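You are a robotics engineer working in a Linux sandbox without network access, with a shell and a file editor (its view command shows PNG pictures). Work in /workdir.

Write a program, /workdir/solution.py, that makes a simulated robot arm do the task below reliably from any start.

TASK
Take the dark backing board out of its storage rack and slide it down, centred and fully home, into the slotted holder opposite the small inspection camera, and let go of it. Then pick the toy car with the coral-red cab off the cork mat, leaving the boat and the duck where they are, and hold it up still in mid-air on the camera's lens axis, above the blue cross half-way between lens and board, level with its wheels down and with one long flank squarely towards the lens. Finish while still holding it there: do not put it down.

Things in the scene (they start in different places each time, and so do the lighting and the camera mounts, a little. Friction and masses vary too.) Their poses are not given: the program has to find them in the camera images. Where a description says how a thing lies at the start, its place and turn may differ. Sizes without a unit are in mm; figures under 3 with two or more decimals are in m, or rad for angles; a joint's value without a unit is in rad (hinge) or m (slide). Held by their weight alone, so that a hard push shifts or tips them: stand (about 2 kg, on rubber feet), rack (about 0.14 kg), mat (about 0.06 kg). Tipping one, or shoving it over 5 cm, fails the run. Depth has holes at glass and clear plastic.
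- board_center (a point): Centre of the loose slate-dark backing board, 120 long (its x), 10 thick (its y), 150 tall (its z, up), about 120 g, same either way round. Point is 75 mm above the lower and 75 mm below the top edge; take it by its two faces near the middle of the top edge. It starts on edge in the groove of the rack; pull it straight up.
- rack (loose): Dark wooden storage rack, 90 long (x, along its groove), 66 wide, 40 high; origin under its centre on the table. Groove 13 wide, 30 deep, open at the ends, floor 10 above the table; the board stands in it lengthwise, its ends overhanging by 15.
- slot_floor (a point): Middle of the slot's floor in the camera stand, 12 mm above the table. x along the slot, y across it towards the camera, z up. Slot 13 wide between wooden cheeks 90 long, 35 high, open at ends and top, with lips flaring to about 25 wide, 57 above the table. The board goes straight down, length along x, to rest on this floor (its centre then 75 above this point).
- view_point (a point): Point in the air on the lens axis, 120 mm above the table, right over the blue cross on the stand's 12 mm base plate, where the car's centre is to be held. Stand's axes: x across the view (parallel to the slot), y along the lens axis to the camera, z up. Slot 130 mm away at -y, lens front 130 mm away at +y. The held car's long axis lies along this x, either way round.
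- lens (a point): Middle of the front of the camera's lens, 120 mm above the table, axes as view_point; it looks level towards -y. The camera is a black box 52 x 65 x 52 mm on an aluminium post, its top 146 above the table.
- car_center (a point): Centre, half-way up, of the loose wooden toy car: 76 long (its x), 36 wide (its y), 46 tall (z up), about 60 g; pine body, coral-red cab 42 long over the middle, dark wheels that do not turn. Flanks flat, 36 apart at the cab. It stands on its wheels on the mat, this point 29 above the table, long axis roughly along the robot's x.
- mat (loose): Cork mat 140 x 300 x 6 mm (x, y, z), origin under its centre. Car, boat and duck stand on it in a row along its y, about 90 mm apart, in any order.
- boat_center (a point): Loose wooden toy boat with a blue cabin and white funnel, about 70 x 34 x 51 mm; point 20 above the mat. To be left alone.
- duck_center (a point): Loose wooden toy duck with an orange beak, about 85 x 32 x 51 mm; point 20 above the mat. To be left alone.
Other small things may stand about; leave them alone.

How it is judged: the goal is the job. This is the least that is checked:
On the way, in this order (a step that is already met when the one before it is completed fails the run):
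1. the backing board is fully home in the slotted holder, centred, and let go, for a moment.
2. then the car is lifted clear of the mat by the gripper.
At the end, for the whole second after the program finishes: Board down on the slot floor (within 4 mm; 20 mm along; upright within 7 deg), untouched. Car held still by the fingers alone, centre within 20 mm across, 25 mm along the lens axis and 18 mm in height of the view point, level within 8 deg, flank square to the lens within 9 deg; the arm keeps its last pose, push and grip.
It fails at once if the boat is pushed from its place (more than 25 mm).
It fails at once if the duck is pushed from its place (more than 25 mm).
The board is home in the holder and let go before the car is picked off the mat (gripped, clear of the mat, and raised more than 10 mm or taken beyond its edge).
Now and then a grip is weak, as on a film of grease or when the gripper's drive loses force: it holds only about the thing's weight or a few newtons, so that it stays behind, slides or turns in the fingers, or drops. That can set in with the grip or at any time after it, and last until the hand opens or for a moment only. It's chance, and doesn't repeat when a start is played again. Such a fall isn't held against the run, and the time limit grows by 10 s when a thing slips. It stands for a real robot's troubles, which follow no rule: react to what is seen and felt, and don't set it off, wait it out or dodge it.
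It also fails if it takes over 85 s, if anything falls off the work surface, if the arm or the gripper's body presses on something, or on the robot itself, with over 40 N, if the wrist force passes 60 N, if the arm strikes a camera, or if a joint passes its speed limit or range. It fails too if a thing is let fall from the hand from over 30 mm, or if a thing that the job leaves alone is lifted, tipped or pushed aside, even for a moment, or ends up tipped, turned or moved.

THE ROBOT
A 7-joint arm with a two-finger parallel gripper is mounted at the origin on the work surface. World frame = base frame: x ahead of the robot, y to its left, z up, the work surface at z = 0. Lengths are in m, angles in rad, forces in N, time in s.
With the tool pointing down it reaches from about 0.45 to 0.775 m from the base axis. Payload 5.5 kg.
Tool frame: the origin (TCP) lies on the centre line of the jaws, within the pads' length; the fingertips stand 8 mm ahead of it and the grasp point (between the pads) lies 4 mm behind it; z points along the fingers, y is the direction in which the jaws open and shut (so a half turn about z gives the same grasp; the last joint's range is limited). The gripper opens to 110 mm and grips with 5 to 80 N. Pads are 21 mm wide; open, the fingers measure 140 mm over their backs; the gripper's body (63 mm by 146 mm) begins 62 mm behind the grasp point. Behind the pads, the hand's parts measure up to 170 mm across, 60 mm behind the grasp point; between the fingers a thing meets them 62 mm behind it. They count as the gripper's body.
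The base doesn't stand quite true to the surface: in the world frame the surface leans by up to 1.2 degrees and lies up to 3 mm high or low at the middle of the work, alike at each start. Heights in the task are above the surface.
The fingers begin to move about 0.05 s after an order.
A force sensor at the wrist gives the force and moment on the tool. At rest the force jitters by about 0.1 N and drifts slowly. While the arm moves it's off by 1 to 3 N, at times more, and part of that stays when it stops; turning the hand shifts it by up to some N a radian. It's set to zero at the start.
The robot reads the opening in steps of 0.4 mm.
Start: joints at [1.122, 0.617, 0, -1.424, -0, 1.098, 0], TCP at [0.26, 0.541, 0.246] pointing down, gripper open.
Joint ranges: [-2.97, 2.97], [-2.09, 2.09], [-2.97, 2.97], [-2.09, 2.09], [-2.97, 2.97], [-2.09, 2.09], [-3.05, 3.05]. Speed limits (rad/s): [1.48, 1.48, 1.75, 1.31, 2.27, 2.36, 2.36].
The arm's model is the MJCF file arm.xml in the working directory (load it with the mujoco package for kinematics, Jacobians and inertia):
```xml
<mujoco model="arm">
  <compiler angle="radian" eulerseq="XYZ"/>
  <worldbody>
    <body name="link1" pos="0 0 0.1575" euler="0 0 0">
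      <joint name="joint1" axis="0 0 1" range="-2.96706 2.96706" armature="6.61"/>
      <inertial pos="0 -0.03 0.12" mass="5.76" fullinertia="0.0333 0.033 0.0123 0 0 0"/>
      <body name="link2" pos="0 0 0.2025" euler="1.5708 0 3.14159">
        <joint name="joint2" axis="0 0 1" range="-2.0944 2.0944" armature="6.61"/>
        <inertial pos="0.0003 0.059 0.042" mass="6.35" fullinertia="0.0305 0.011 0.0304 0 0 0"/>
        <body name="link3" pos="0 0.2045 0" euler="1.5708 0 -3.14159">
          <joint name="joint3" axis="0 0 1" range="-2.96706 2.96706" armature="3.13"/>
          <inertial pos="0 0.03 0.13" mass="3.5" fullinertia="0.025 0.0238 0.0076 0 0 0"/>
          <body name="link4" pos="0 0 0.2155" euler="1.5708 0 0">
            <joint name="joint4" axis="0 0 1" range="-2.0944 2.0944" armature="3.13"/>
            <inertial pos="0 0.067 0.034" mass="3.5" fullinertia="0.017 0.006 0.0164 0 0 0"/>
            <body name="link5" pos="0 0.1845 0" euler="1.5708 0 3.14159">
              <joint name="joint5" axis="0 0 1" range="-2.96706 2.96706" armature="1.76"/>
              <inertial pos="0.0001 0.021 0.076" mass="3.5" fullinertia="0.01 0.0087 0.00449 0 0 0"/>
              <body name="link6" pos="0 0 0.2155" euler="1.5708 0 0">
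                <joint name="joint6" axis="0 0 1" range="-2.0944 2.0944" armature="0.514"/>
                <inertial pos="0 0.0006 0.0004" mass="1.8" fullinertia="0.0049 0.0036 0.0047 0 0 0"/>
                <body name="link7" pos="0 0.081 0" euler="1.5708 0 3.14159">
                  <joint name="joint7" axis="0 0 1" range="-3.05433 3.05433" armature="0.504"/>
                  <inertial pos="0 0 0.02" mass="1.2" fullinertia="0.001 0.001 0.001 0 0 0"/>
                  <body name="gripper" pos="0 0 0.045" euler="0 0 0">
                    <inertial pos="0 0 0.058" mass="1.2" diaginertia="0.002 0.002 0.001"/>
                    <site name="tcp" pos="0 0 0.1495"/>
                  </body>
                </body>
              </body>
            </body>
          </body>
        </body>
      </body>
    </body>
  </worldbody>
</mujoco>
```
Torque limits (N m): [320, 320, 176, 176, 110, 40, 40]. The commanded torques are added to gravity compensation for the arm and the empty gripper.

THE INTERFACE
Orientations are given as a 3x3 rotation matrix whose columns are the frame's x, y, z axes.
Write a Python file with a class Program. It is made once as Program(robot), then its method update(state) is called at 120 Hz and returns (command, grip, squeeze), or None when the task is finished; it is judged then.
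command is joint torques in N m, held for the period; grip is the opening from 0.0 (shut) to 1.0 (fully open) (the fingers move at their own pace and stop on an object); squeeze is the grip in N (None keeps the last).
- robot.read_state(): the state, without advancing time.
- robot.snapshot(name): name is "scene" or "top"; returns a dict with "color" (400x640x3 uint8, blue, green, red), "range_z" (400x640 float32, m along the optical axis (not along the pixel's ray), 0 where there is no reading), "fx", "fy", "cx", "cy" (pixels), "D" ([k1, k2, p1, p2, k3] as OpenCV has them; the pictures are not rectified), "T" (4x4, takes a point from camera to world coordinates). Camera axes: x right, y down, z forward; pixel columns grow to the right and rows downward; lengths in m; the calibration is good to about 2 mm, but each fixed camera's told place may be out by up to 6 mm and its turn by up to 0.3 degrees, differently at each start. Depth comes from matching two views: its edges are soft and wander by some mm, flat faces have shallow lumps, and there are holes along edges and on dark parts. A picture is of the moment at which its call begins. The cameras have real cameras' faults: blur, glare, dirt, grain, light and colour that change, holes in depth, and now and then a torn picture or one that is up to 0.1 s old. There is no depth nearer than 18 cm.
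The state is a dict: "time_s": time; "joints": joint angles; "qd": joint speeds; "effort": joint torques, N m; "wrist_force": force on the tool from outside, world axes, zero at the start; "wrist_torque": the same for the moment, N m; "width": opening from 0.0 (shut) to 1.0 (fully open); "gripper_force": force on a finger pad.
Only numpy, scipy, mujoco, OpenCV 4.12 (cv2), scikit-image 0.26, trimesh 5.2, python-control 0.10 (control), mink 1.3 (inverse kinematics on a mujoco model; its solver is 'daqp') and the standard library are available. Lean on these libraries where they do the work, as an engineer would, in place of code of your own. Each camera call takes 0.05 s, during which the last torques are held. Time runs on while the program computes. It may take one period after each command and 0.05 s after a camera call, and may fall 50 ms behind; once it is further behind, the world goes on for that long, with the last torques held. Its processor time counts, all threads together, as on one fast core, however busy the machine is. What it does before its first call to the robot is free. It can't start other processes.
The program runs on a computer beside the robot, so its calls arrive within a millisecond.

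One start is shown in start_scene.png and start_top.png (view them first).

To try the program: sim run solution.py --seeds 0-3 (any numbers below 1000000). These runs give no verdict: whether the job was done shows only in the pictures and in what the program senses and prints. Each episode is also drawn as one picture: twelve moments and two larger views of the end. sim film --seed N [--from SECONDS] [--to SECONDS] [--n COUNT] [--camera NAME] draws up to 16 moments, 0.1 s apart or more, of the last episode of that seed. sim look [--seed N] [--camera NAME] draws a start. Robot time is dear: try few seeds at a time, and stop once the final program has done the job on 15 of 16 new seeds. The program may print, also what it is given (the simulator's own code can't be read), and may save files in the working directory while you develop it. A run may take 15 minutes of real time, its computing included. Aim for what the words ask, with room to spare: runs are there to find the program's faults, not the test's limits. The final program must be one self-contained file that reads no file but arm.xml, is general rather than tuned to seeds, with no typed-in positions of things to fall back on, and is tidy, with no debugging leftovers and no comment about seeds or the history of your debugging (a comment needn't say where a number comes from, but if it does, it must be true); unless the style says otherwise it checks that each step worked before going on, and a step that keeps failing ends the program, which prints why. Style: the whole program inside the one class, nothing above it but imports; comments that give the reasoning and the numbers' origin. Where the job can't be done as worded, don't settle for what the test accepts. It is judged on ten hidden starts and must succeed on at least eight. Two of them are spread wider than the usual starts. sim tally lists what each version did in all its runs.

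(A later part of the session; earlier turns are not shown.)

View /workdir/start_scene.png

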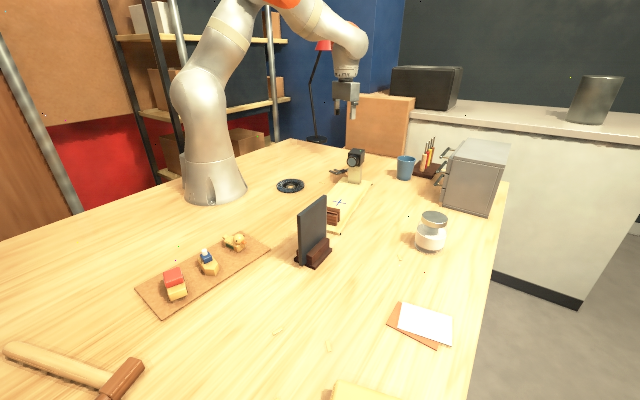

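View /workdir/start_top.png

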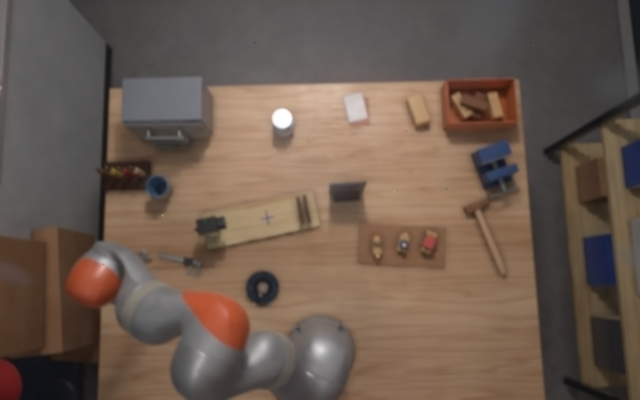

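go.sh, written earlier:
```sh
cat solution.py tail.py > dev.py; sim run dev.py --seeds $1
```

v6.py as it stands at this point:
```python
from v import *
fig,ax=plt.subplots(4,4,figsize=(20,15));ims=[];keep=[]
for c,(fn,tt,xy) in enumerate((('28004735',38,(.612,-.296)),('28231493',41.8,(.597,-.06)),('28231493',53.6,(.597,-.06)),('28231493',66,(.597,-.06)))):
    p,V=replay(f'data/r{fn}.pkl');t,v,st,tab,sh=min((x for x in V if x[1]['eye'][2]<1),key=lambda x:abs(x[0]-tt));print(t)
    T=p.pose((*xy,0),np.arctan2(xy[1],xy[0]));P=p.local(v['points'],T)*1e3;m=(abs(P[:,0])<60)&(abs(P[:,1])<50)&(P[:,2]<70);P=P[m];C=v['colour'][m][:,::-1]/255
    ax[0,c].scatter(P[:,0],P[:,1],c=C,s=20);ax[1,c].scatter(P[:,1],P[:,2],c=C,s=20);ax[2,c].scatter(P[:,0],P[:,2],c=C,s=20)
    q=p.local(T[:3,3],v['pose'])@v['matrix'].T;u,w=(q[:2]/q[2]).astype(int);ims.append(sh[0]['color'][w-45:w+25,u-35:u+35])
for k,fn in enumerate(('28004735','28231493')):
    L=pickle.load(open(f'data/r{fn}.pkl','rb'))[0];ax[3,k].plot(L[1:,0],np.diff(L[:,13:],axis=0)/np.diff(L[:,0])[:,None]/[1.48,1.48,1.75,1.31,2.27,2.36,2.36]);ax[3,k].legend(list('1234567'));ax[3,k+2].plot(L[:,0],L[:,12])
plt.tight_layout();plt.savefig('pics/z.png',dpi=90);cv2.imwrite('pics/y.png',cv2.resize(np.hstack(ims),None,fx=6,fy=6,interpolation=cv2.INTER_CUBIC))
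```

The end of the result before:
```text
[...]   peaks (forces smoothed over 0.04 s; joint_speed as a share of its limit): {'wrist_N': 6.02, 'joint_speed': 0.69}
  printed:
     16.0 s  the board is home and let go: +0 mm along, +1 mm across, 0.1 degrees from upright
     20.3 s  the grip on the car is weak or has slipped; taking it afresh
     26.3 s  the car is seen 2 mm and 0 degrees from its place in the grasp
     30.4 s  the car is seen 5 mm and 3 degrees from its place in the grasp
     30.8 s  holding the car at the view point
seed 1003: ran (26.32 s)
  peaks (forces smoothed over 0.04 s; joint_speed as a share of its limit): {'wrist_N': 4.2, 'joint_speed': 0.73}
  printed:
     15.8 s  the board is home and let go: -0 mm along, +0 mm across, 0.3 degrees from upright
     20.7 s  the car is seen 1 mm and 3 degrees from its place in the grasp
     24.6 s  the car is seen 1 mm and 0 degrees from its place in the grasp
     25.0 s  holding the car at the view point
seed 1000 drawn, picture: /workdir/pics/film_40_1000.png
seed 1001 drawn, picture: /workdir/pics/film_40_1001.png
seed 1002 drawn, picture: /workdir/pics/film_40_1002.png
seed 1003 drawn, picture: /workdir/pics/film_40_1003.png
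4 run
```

```bash
cd /workdir; md5sum solution.py; sim run solution.py --seeds 1004-1007
cat > ends.py <<'E'
import cv2,glob,sys,os,numpy as np
ims=[]
for s in range(int(sys.argv[1]),int(sys.argv[2])+1):
    im=cv2.imread(max(glob.glob(f'pics/film_*_{s}.png'),key=os.path.getmtime))[780:1070,700:1100].copy()
    cv2.putText(im,str(s),(5,20),0,.6,(0,255,255),2);ims.append(im)
cv2.imwrite('pics/y.png',cv2.resize(np.vstack([np.hstack(ims[i:i+4]) for i in range(0,len(ims),4)]),None,fx=1.25,fy=1.25,interpolation=cv2.INTER_CUBIC))
E
python ends.py 1000 1007
```

View /workdir/pics/y.png

```text
29c20cc71330490d0f8a98aa24a39118  solution.py
seed 1004: ran (26.2 s, 0.05 s of it while the program computed)
  peaks (forces smoothed over 0.04 s; joint_speed as a share of its limit): {'wrist_N': 5.97, 'joint_speed': 0.72}
  printed:
     15.5 s  the board is home and let go: +1 mm along, +0 mm across, 0.6 degrees from upright
     20.6 s  the car is seen 1 mm and 1 degrees from its place in the grasp
     24.5 s  the car is seen 2 mm and 0 degrees from its place in the grasp
     24.9 s  holding the car at the view point
seed 1005: ran (27.53 s)
  peaks (forces smoothed over 0.04 s; joint_speed as a share of its limit): {'wrist_N': 6.31, 'joint_speed': 0.73}
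  printed:
     15.8 s  the board is home and let go: -0 mm along, +0 mm across, 0.3 degrees from upright
     21.3 s  the car is seen 2 mm and 2 degrees from its place in the grasp
     25.8 s  the car is seen 3 mm and 1 degrees from its place in the grasp
     26.2 s  holding the car at the view point
seed 1006: ran (26.07 s, 0.05 s of it while the program computed)
  peaks (forces smoothed over 0.04 s; joint_speed as a share of its limit): {'wrist_N': 6.84, 'joint_speed': 0.72}
  printed:
     15.4 s  the board is home and let go: -1 mm along, +0 mm across, 0.1 degrees from upright
     20.4 s  the car is seen 1 mm and 1 degrees from its place in the grasp
     24.4 s  the car is seen 2 mm and 2 degrees from its place in the grasp
     24.8 s  holding the car at the view point
seed 1007: ran (26.12 s, 0.1 s of it while the program computed)
  peaks (forces smoothed over 0.04 s; joint_speed as a share of its limit): {'wrist_N': 4.76, 'joint_speed': 0.75}
  printed:
     15.1 s  the board is home and let go: -0 mm along, +0 mm across, 0.5 degrees from upright
     20.2 s  the car is seen 1 mm and 1 degrees from its place in the grasp
     24.4 s  the car is seen 2 mm and 1 degrees from its place in the grasp
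     24.8 s  holding the car at the view point
seed 1004 drawn, picture: /workdir/pics/film_44_1004.png
seed 1005 drawn, picture: /workdir/pics/film_44_1005.png
seed 1006 drawn, picture: /workdir/pics/film_44_1006.png
seed 1007 drawn, picture: /workdir/pics/film_44_1007.png
4 run
```

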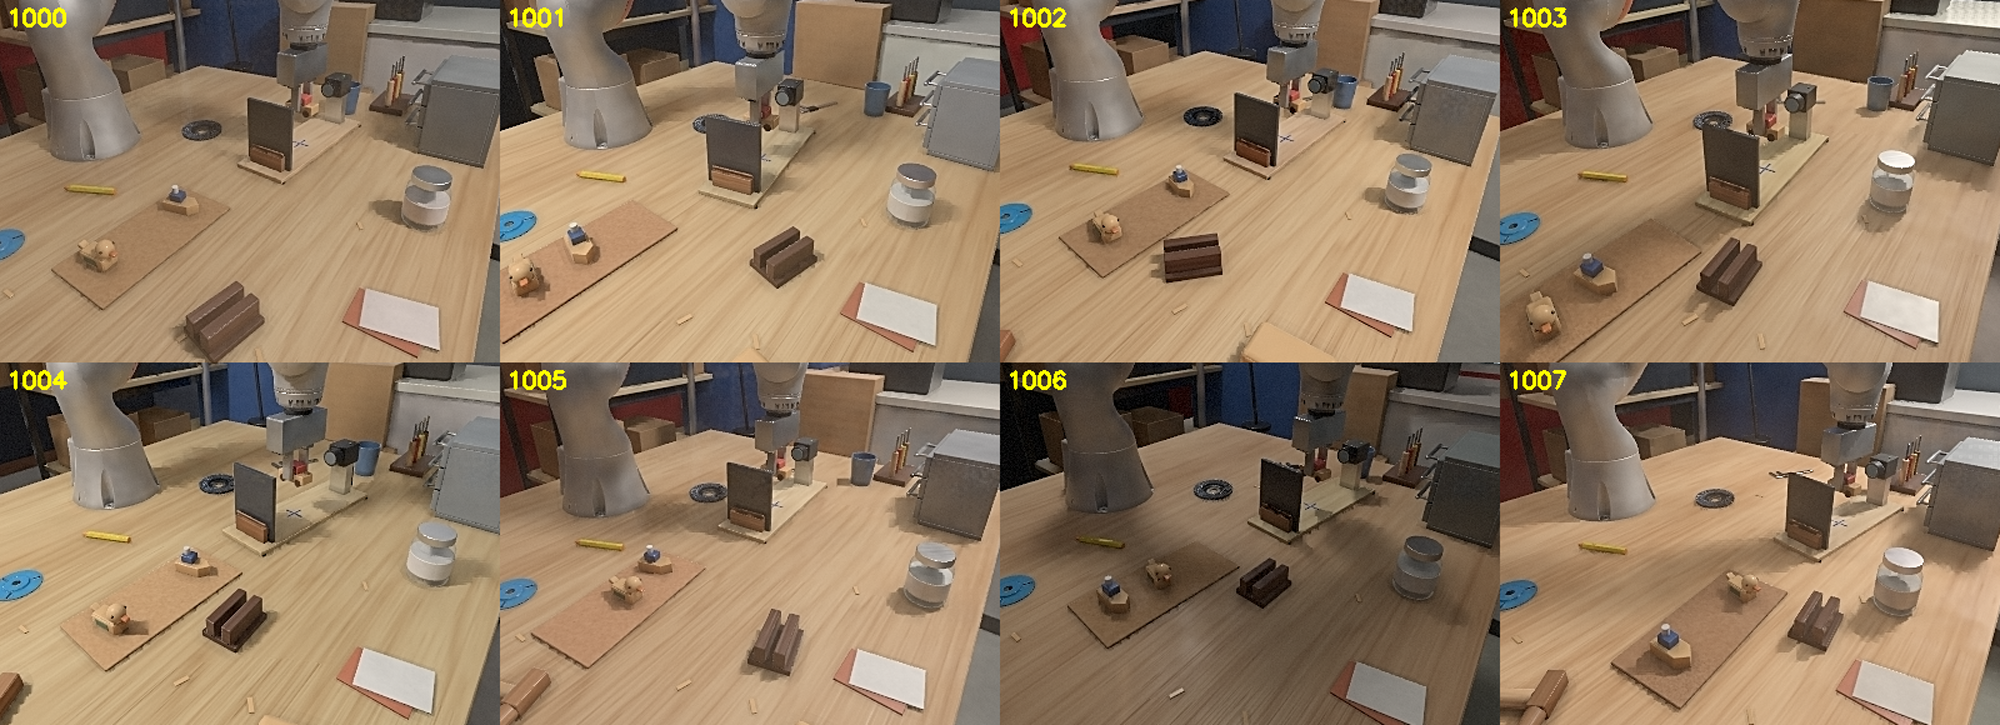

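```bash
cd /workdir; sim run solution.py --seeds 1008-1011 | grep -v drawn; sim run solution.py --seeds 1012-1015 | grep -v drawn; python ends.py 1008 1015
```

View /workdir/pics/y.png

```text
seed 1008: ran (26.41 s, 0.1 s of it while the program computed)
  peaks (forces smoothed over 0.04 s; joint_speed as a share of its limit): {'wrist_N': 6.27, 'joint_speed': 0.72}
  printed:
     15.2 s  the board is home and let go: +0 mm along, +1 mm across, 0.4 degrees from upright
     20.3 s  the car is seen 1 mm and 1 degrees from its place in the grasp
     24.7 s  the car is seen 2 mm and 1 degrees from its place in the grasp
     25.1 s  holding the car at the view point
seed 1009: ran (26.27 s, 0.1 s of it while the program computed)
  peaks (forces smoothed over 0.04 s; joint_speed as a share of its limit): {'wrist_N': 6.6, 'joint_speed': 0.72}
  printed:
     15.5 s  the board is home and let go: -0 mm along, +0 mm across, 0.4 degrees from upright
     20.6 s  the car is seen 2 mm and 3 degrees from its place in the grasp
     24.6 s  the car is seen 2 mm and 2 degrees from its place in the grasp
     25.0 s  holding the car at the view point
seed 1010: ran (26.17 s, 0.11 s of it while the program computed)
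  peaks (forces smoothed over 0.04 s; joint_speed as a share of its limit): {'wrist_N': 5.46, 'joint_speed': 0.77}
  printed:
     15.3 s  the board is home and let go: -1 mm along, +1 mm across, 0.3 degrees from upright
     20.3 s  the car is seen 2 mm and 0 degrees from its place in the grasp
     24.5 s  the car is seen 1 mm and 1 degrees from its place in the grasp
     24.9 s  holding the car at the view point
seed 1011: ran (52.47 s, 0.15 s of it while the program computed)
  peaks (forces smoothed over 0.04 s; joint_speed as a share of its limit): {'wrist_N': 8.58, 'joint_speed': 0.74}
  printed:
     15.1 s  the board is home and let go: -1 mm along, +1 mm across, 0.8 degrees from upright
     20.3 s  the car is seen 1 mm and 2 degrees from its place in the grasp
     24.4 s  the car is seen 0 mm and 2 degrees from its place in the grasp
     24.8 s  the grip on the car is weak or has slipped; taking it afresh
     30.4 s  the car is not standing free on its wheels; taking it by its ends
     46.9 s  the car is seen 2 mm and 1 degrees from its place in the grasp
     50.8 s  the car is seen 3 mm and 2 degrees from its place in the grasp
     51.2 s  holding the car at the view point
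4 run
seed 1012: ran (28.42 s, 0.05 s of it while the program computed)
  peaks (forces smoothed over 0.04 s; joint_speed as a share of its limit): {'wrist_N': 5.55, 'joint_speed': 0.74}
  printed:
     17.0 s  the board is home and let go: +1 mm along, +0 mm across, 0.3 degrees from upright
     22.1 s  the car is seen 2 mm and 2 degrees from its place in the grasp
     26.7 s  the car is seen 1 mm and 1 degrees from its place in the grasp
     27.1 s  holding the car at the view point
seed 1013: ran (27.47 s, 0.16 s of it while the program computed)
  peaks (forces smoothed over 0.04 s; joint_speed as a share of its limit): {'wrist_N': 5.37, 'joint_speed': 0.76}
  printed:
     16.0 s  the board is home and let go: -0 mm along, +1 mm across, 0.9 degrees from upright
     21.2 s  the car is seen 1 mm and 1 degrees from its place in the grasp
     25.8 s  the car is seen 1 mm and 1 degrees from its place in the grasp
     26.2 s  holding the car at the view point
seed 1014: ran (34.56 s, 0.12 s of it while the program computed)
  peaks (forces smoothed over 0.04 s; joint_speed as a share of its limit): {'wrist_N': 5.54, 'joint_speed': 0.74}
  printed:
     16.4 s  the board is home and let go: +1 mm along, +0 mm across, 0.6 degrees from upright
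     20.9 s  the grip on the car is weak or has slipped; taking it afresh
     26.8 s  the car is seen 1 mm and 1 degrees from its place in the grasp
     32.3 s  the car is seen 3 mm and 1 degrees from its place in the grasp
     33.3 s  holding the car at the view point
seed 1015: ran (28.58 s, 0.24 s of it while the program computed)
  peaks (forces smoothed over 0.04 s; joint_speed as a share of its limit): {'wrist_N': 6.71, 'joint_speed': 0.72}
  printed:
     16.6 s  the board is home and let go: -2 mm along, +0 mm across, 2.0 degrees from upright
     22.0 s  the car is seen 2 mm and 1 degrees from its place in the grasp
     26.9 s  the car is seen 4 mm and 2 degrees from its place in the grasp
     27.3 s  holding the car at the view point
4 run
```

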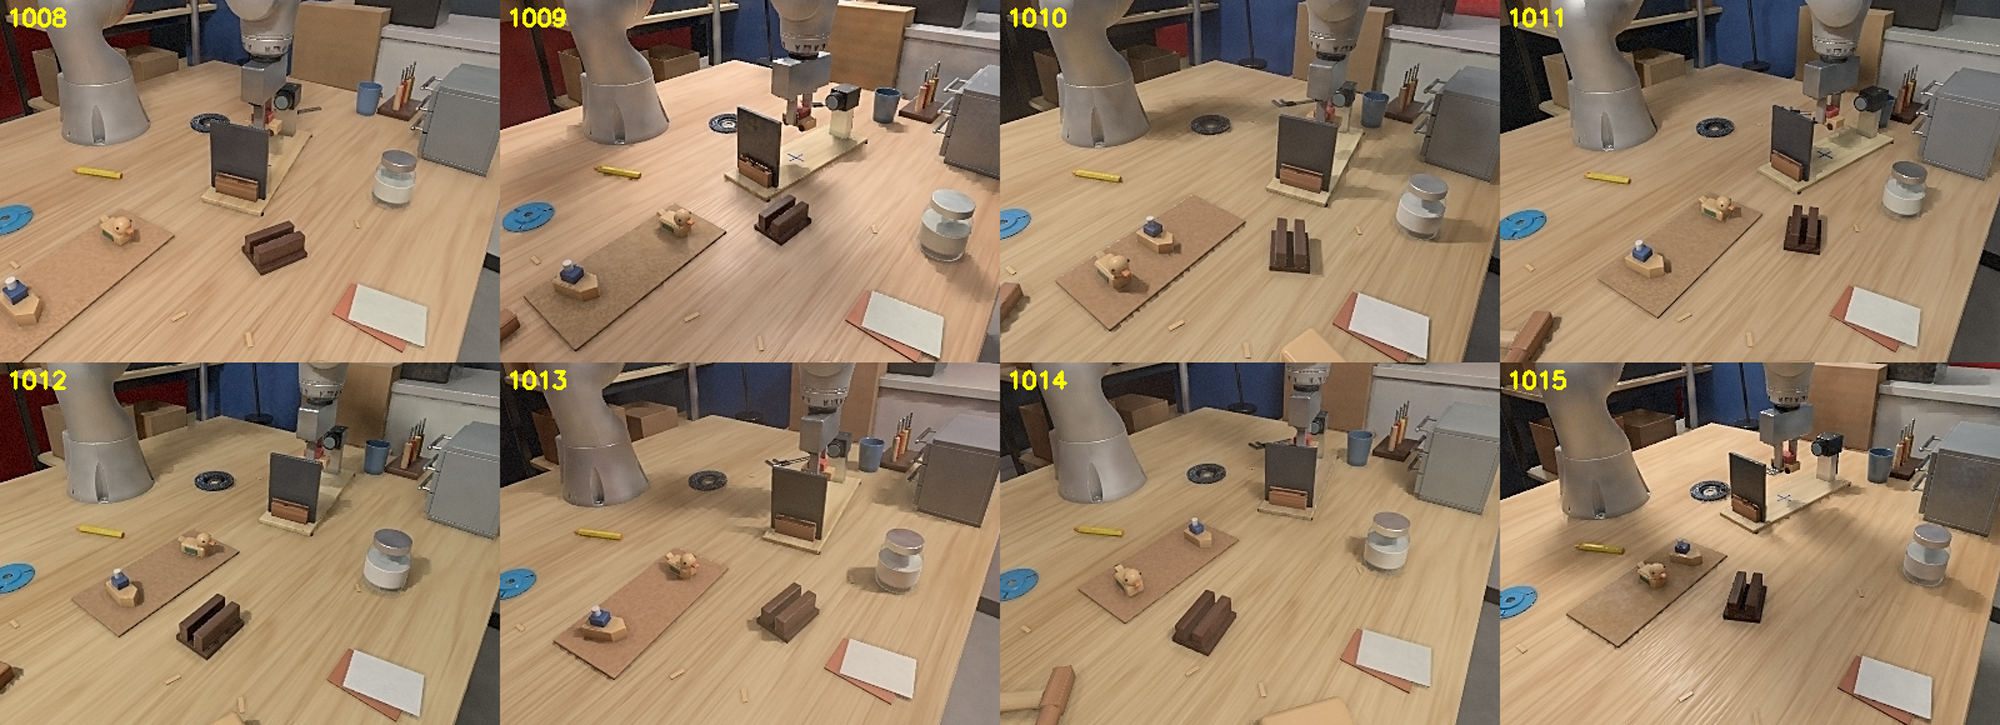

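```bash
cd /workdir; sim film --seed 1011 --from 24.2 --to 27.2 --n 12; cp $(ls -t pics/part_*1011.png | head -1) pics/a.png; cp $(ls -t pics/film_*_1011.png | head -1) pics/b.png; cp $(ls -t pics/film_*_1014.png | head -1) pics/c.png; sim tally | tail -25; md5sum solution.py; grep -n -i -E "seed|dbg|debug|pickle|open\(" solution.py
```

View /workdir/pics/a.png

View /workdir/pics/b.png

View /workdir/pics/c.png

```text
picture: /workdir/pics/part_1_1011.png
versions 1-6: 23 runs
version 7, dev_c.py: 1 runs, on seeds 1; peak wrist force 7 N, highest fall 44 mm, largest shift of a thing to be left alone 0 mm
version 8, dev_d.py: 1 runs, on seeds 9; peak wrist force 18 N, highest fall 47 mm, largest shift of a thing to be left alone 0 mm
version 9, dev_c.py: 1 runs, on seeds 1; peak wrist force 7 N, highest fall 47 mm, largest shift of a thing to be left alone 0 mm
version 10, dev_d.py: 1 runs, on seeds 9; peak wrist force 10 N, highest fall 45 mm, largest shift of a thing to be left alone 0 mm
version 11, dev_c.py: 2 runs, on seeds 10-11; peak wrist force 8 N, highest fall 49 mm, largest shift of a thing to be left alone 2 mm
version 12, dev_d.py: 2 runs, on seeds 2-3; peak wrist force 10 N, highest fall 44 mm, largest shift of a thing to be left alone 0 mm
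version 13, dev_e.py: 1 runs, on seeds 10; peak wrist force 9 N, highest fall 0 mm, largest shift of a thing to be left alone 2 mm
version 14, dev_e.py: 1 runs, on seeds 10; peak wrist force 11 N, highest fall 2 mm, largest shift of a thing to be left alone 2 mm
version 15, dev_f.py: 1 runs, on seeds 2; peak wrist force 13 N, highest fall 0 mm, largest shift of a thing to be left alone 0 mm
version 16, dev_f.py: 1 runs, on seeds 2; peak wrist force 13 N, highest fall 0 mm, largest shift of a thing to be left alone 0 mm
version 17, dev_g.py: 1 runs, on seeds 11; peak wrist force 5 N, highest fall 0 mm, largest shift of a thing to be left alone 0 mm
version 18, solution.py as it stands: 16 runs, on seeds 1000-1015; peak wrist force 9 N, highest fall 0 mm, largest shift of a thing to be left alone 0 mm
29c20cc71330490d0f8a98aa24a39118  solution.py
```

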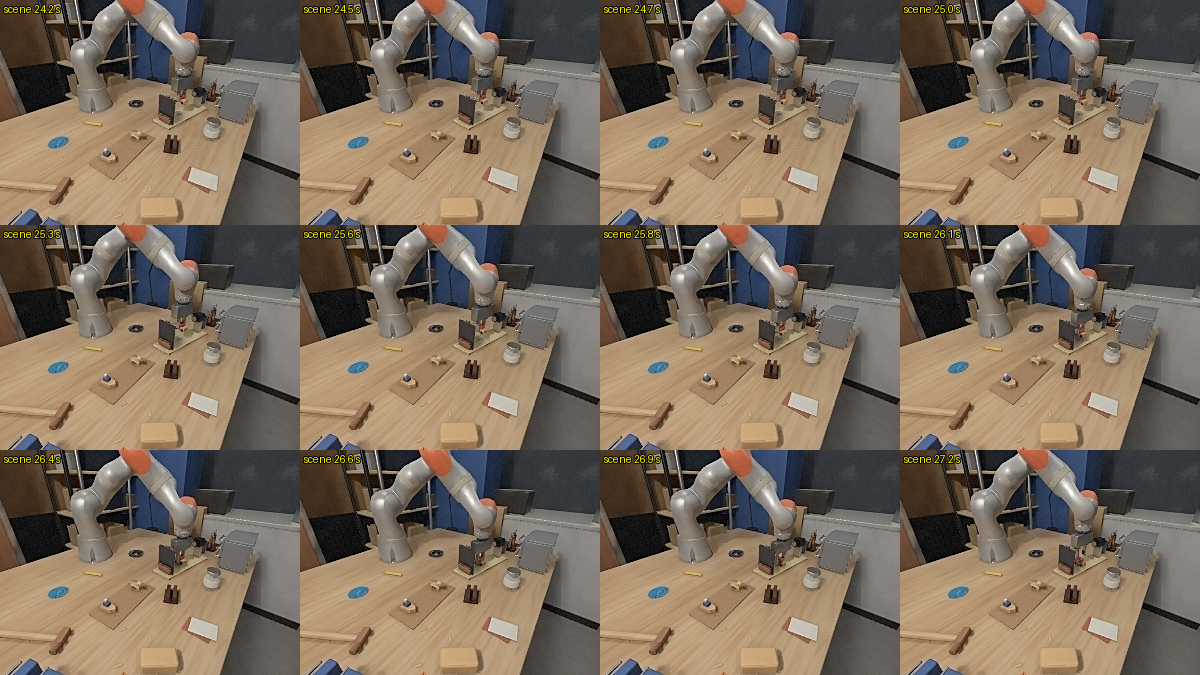

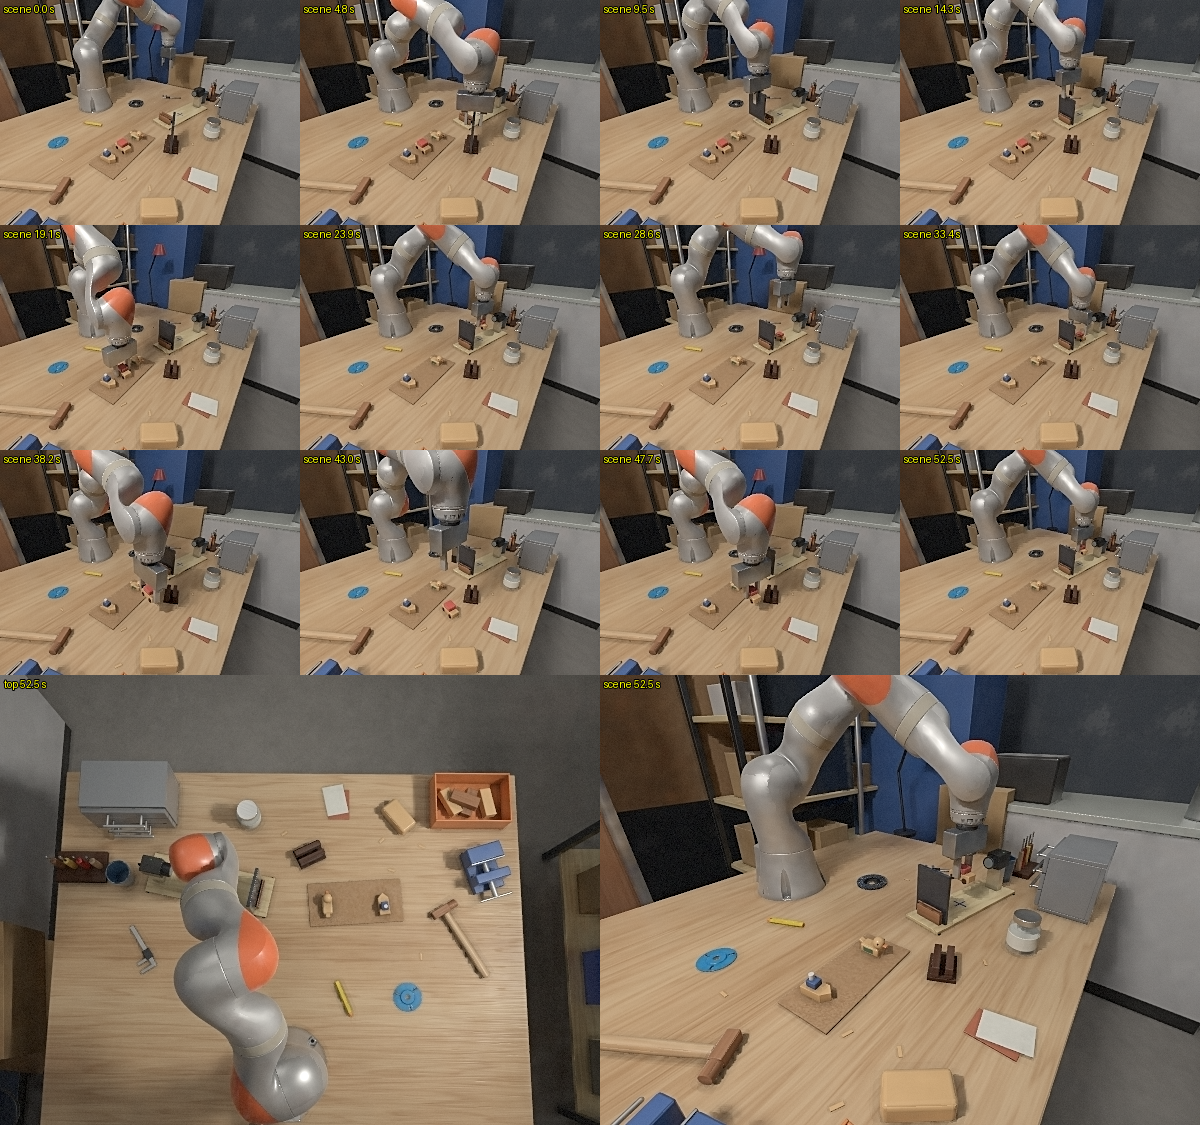

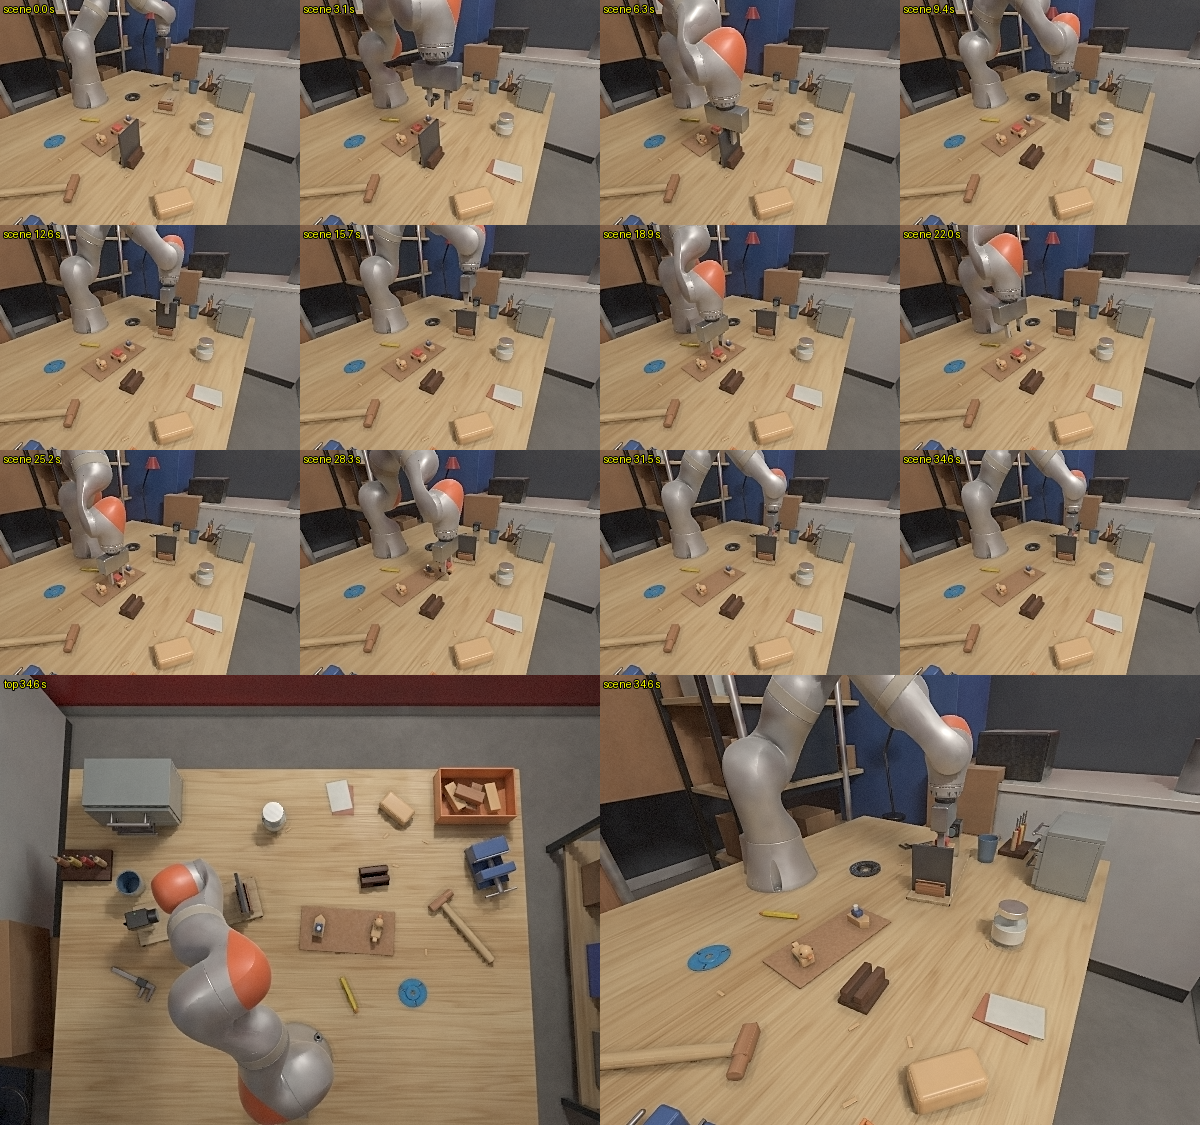

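```bash
cd /workdir; cat > v7.py <<'E'
import pickle,cv2,numpy as np
rows=[]
for fn in ('27569631','27826673'):
    V=[x for x in pickle.load(open(f'data/r{fn}.pkl','rb'))[1] if x[1]=='scene']
    g=lambda x:cv2.GaussianBlur(x[2][1]['color'],(3,3),0).astype('f4')
    a=g(V[0]);ks=[i for i,x in enumerate(V) if .38<x[3]['width']<.45 and i>3];r=[]
    for k in (ks[1],len(V)-1):
        b=g(V[k]);b*=a.mean((0,1))/b.mean((0,1));d=np.abs(a-b);print(fn,V[k][0])
        r.append(np.clip(d*5,0,255)[110:400,0:640])
    rows.append(np.hstack([a[110:400]]+r))
cv2.imwrite('pics/y.png',np.vstack(rows).astype('u1'))
E
python v7.py
```

View /workdir/pics/y.png

```text
27569631 23.8833
27569631 45.575
27826673 15.625
27826673 43.275
```

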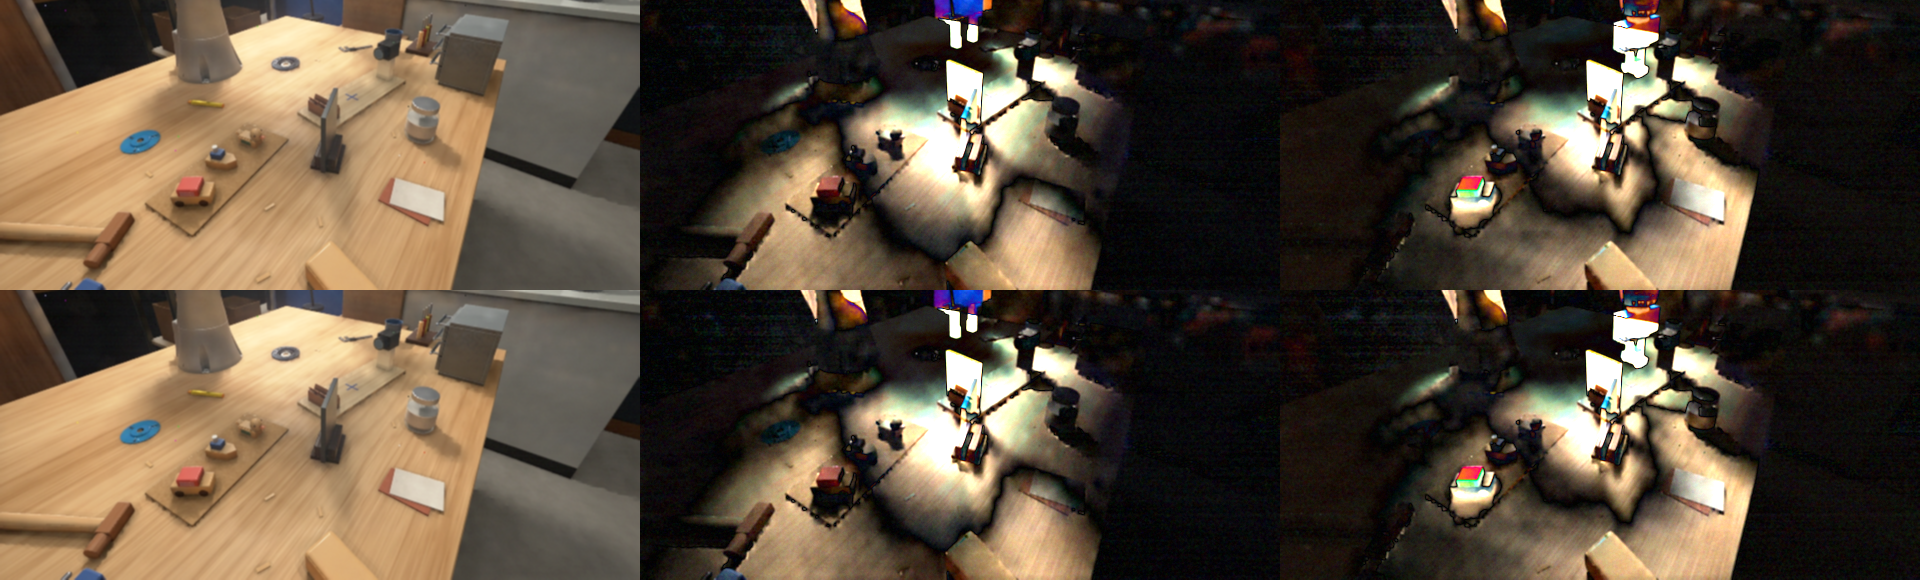

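```bash
cd /workdir; rm -rf data __pycache__ cap.py t1.py lib.py off.py o[2-6].py v.py v[2-7].py ed.py ends.py pl.py tail.py inj.py inj2.py dev.py dev_?.py go.sh mk.sh; ls; md5sum solution.py
```

```text
arm.xml
pics
solution.py
start_scene.png
start_top.png
29c20cc71330490d0f8a98aa24a39118  solution.py
```

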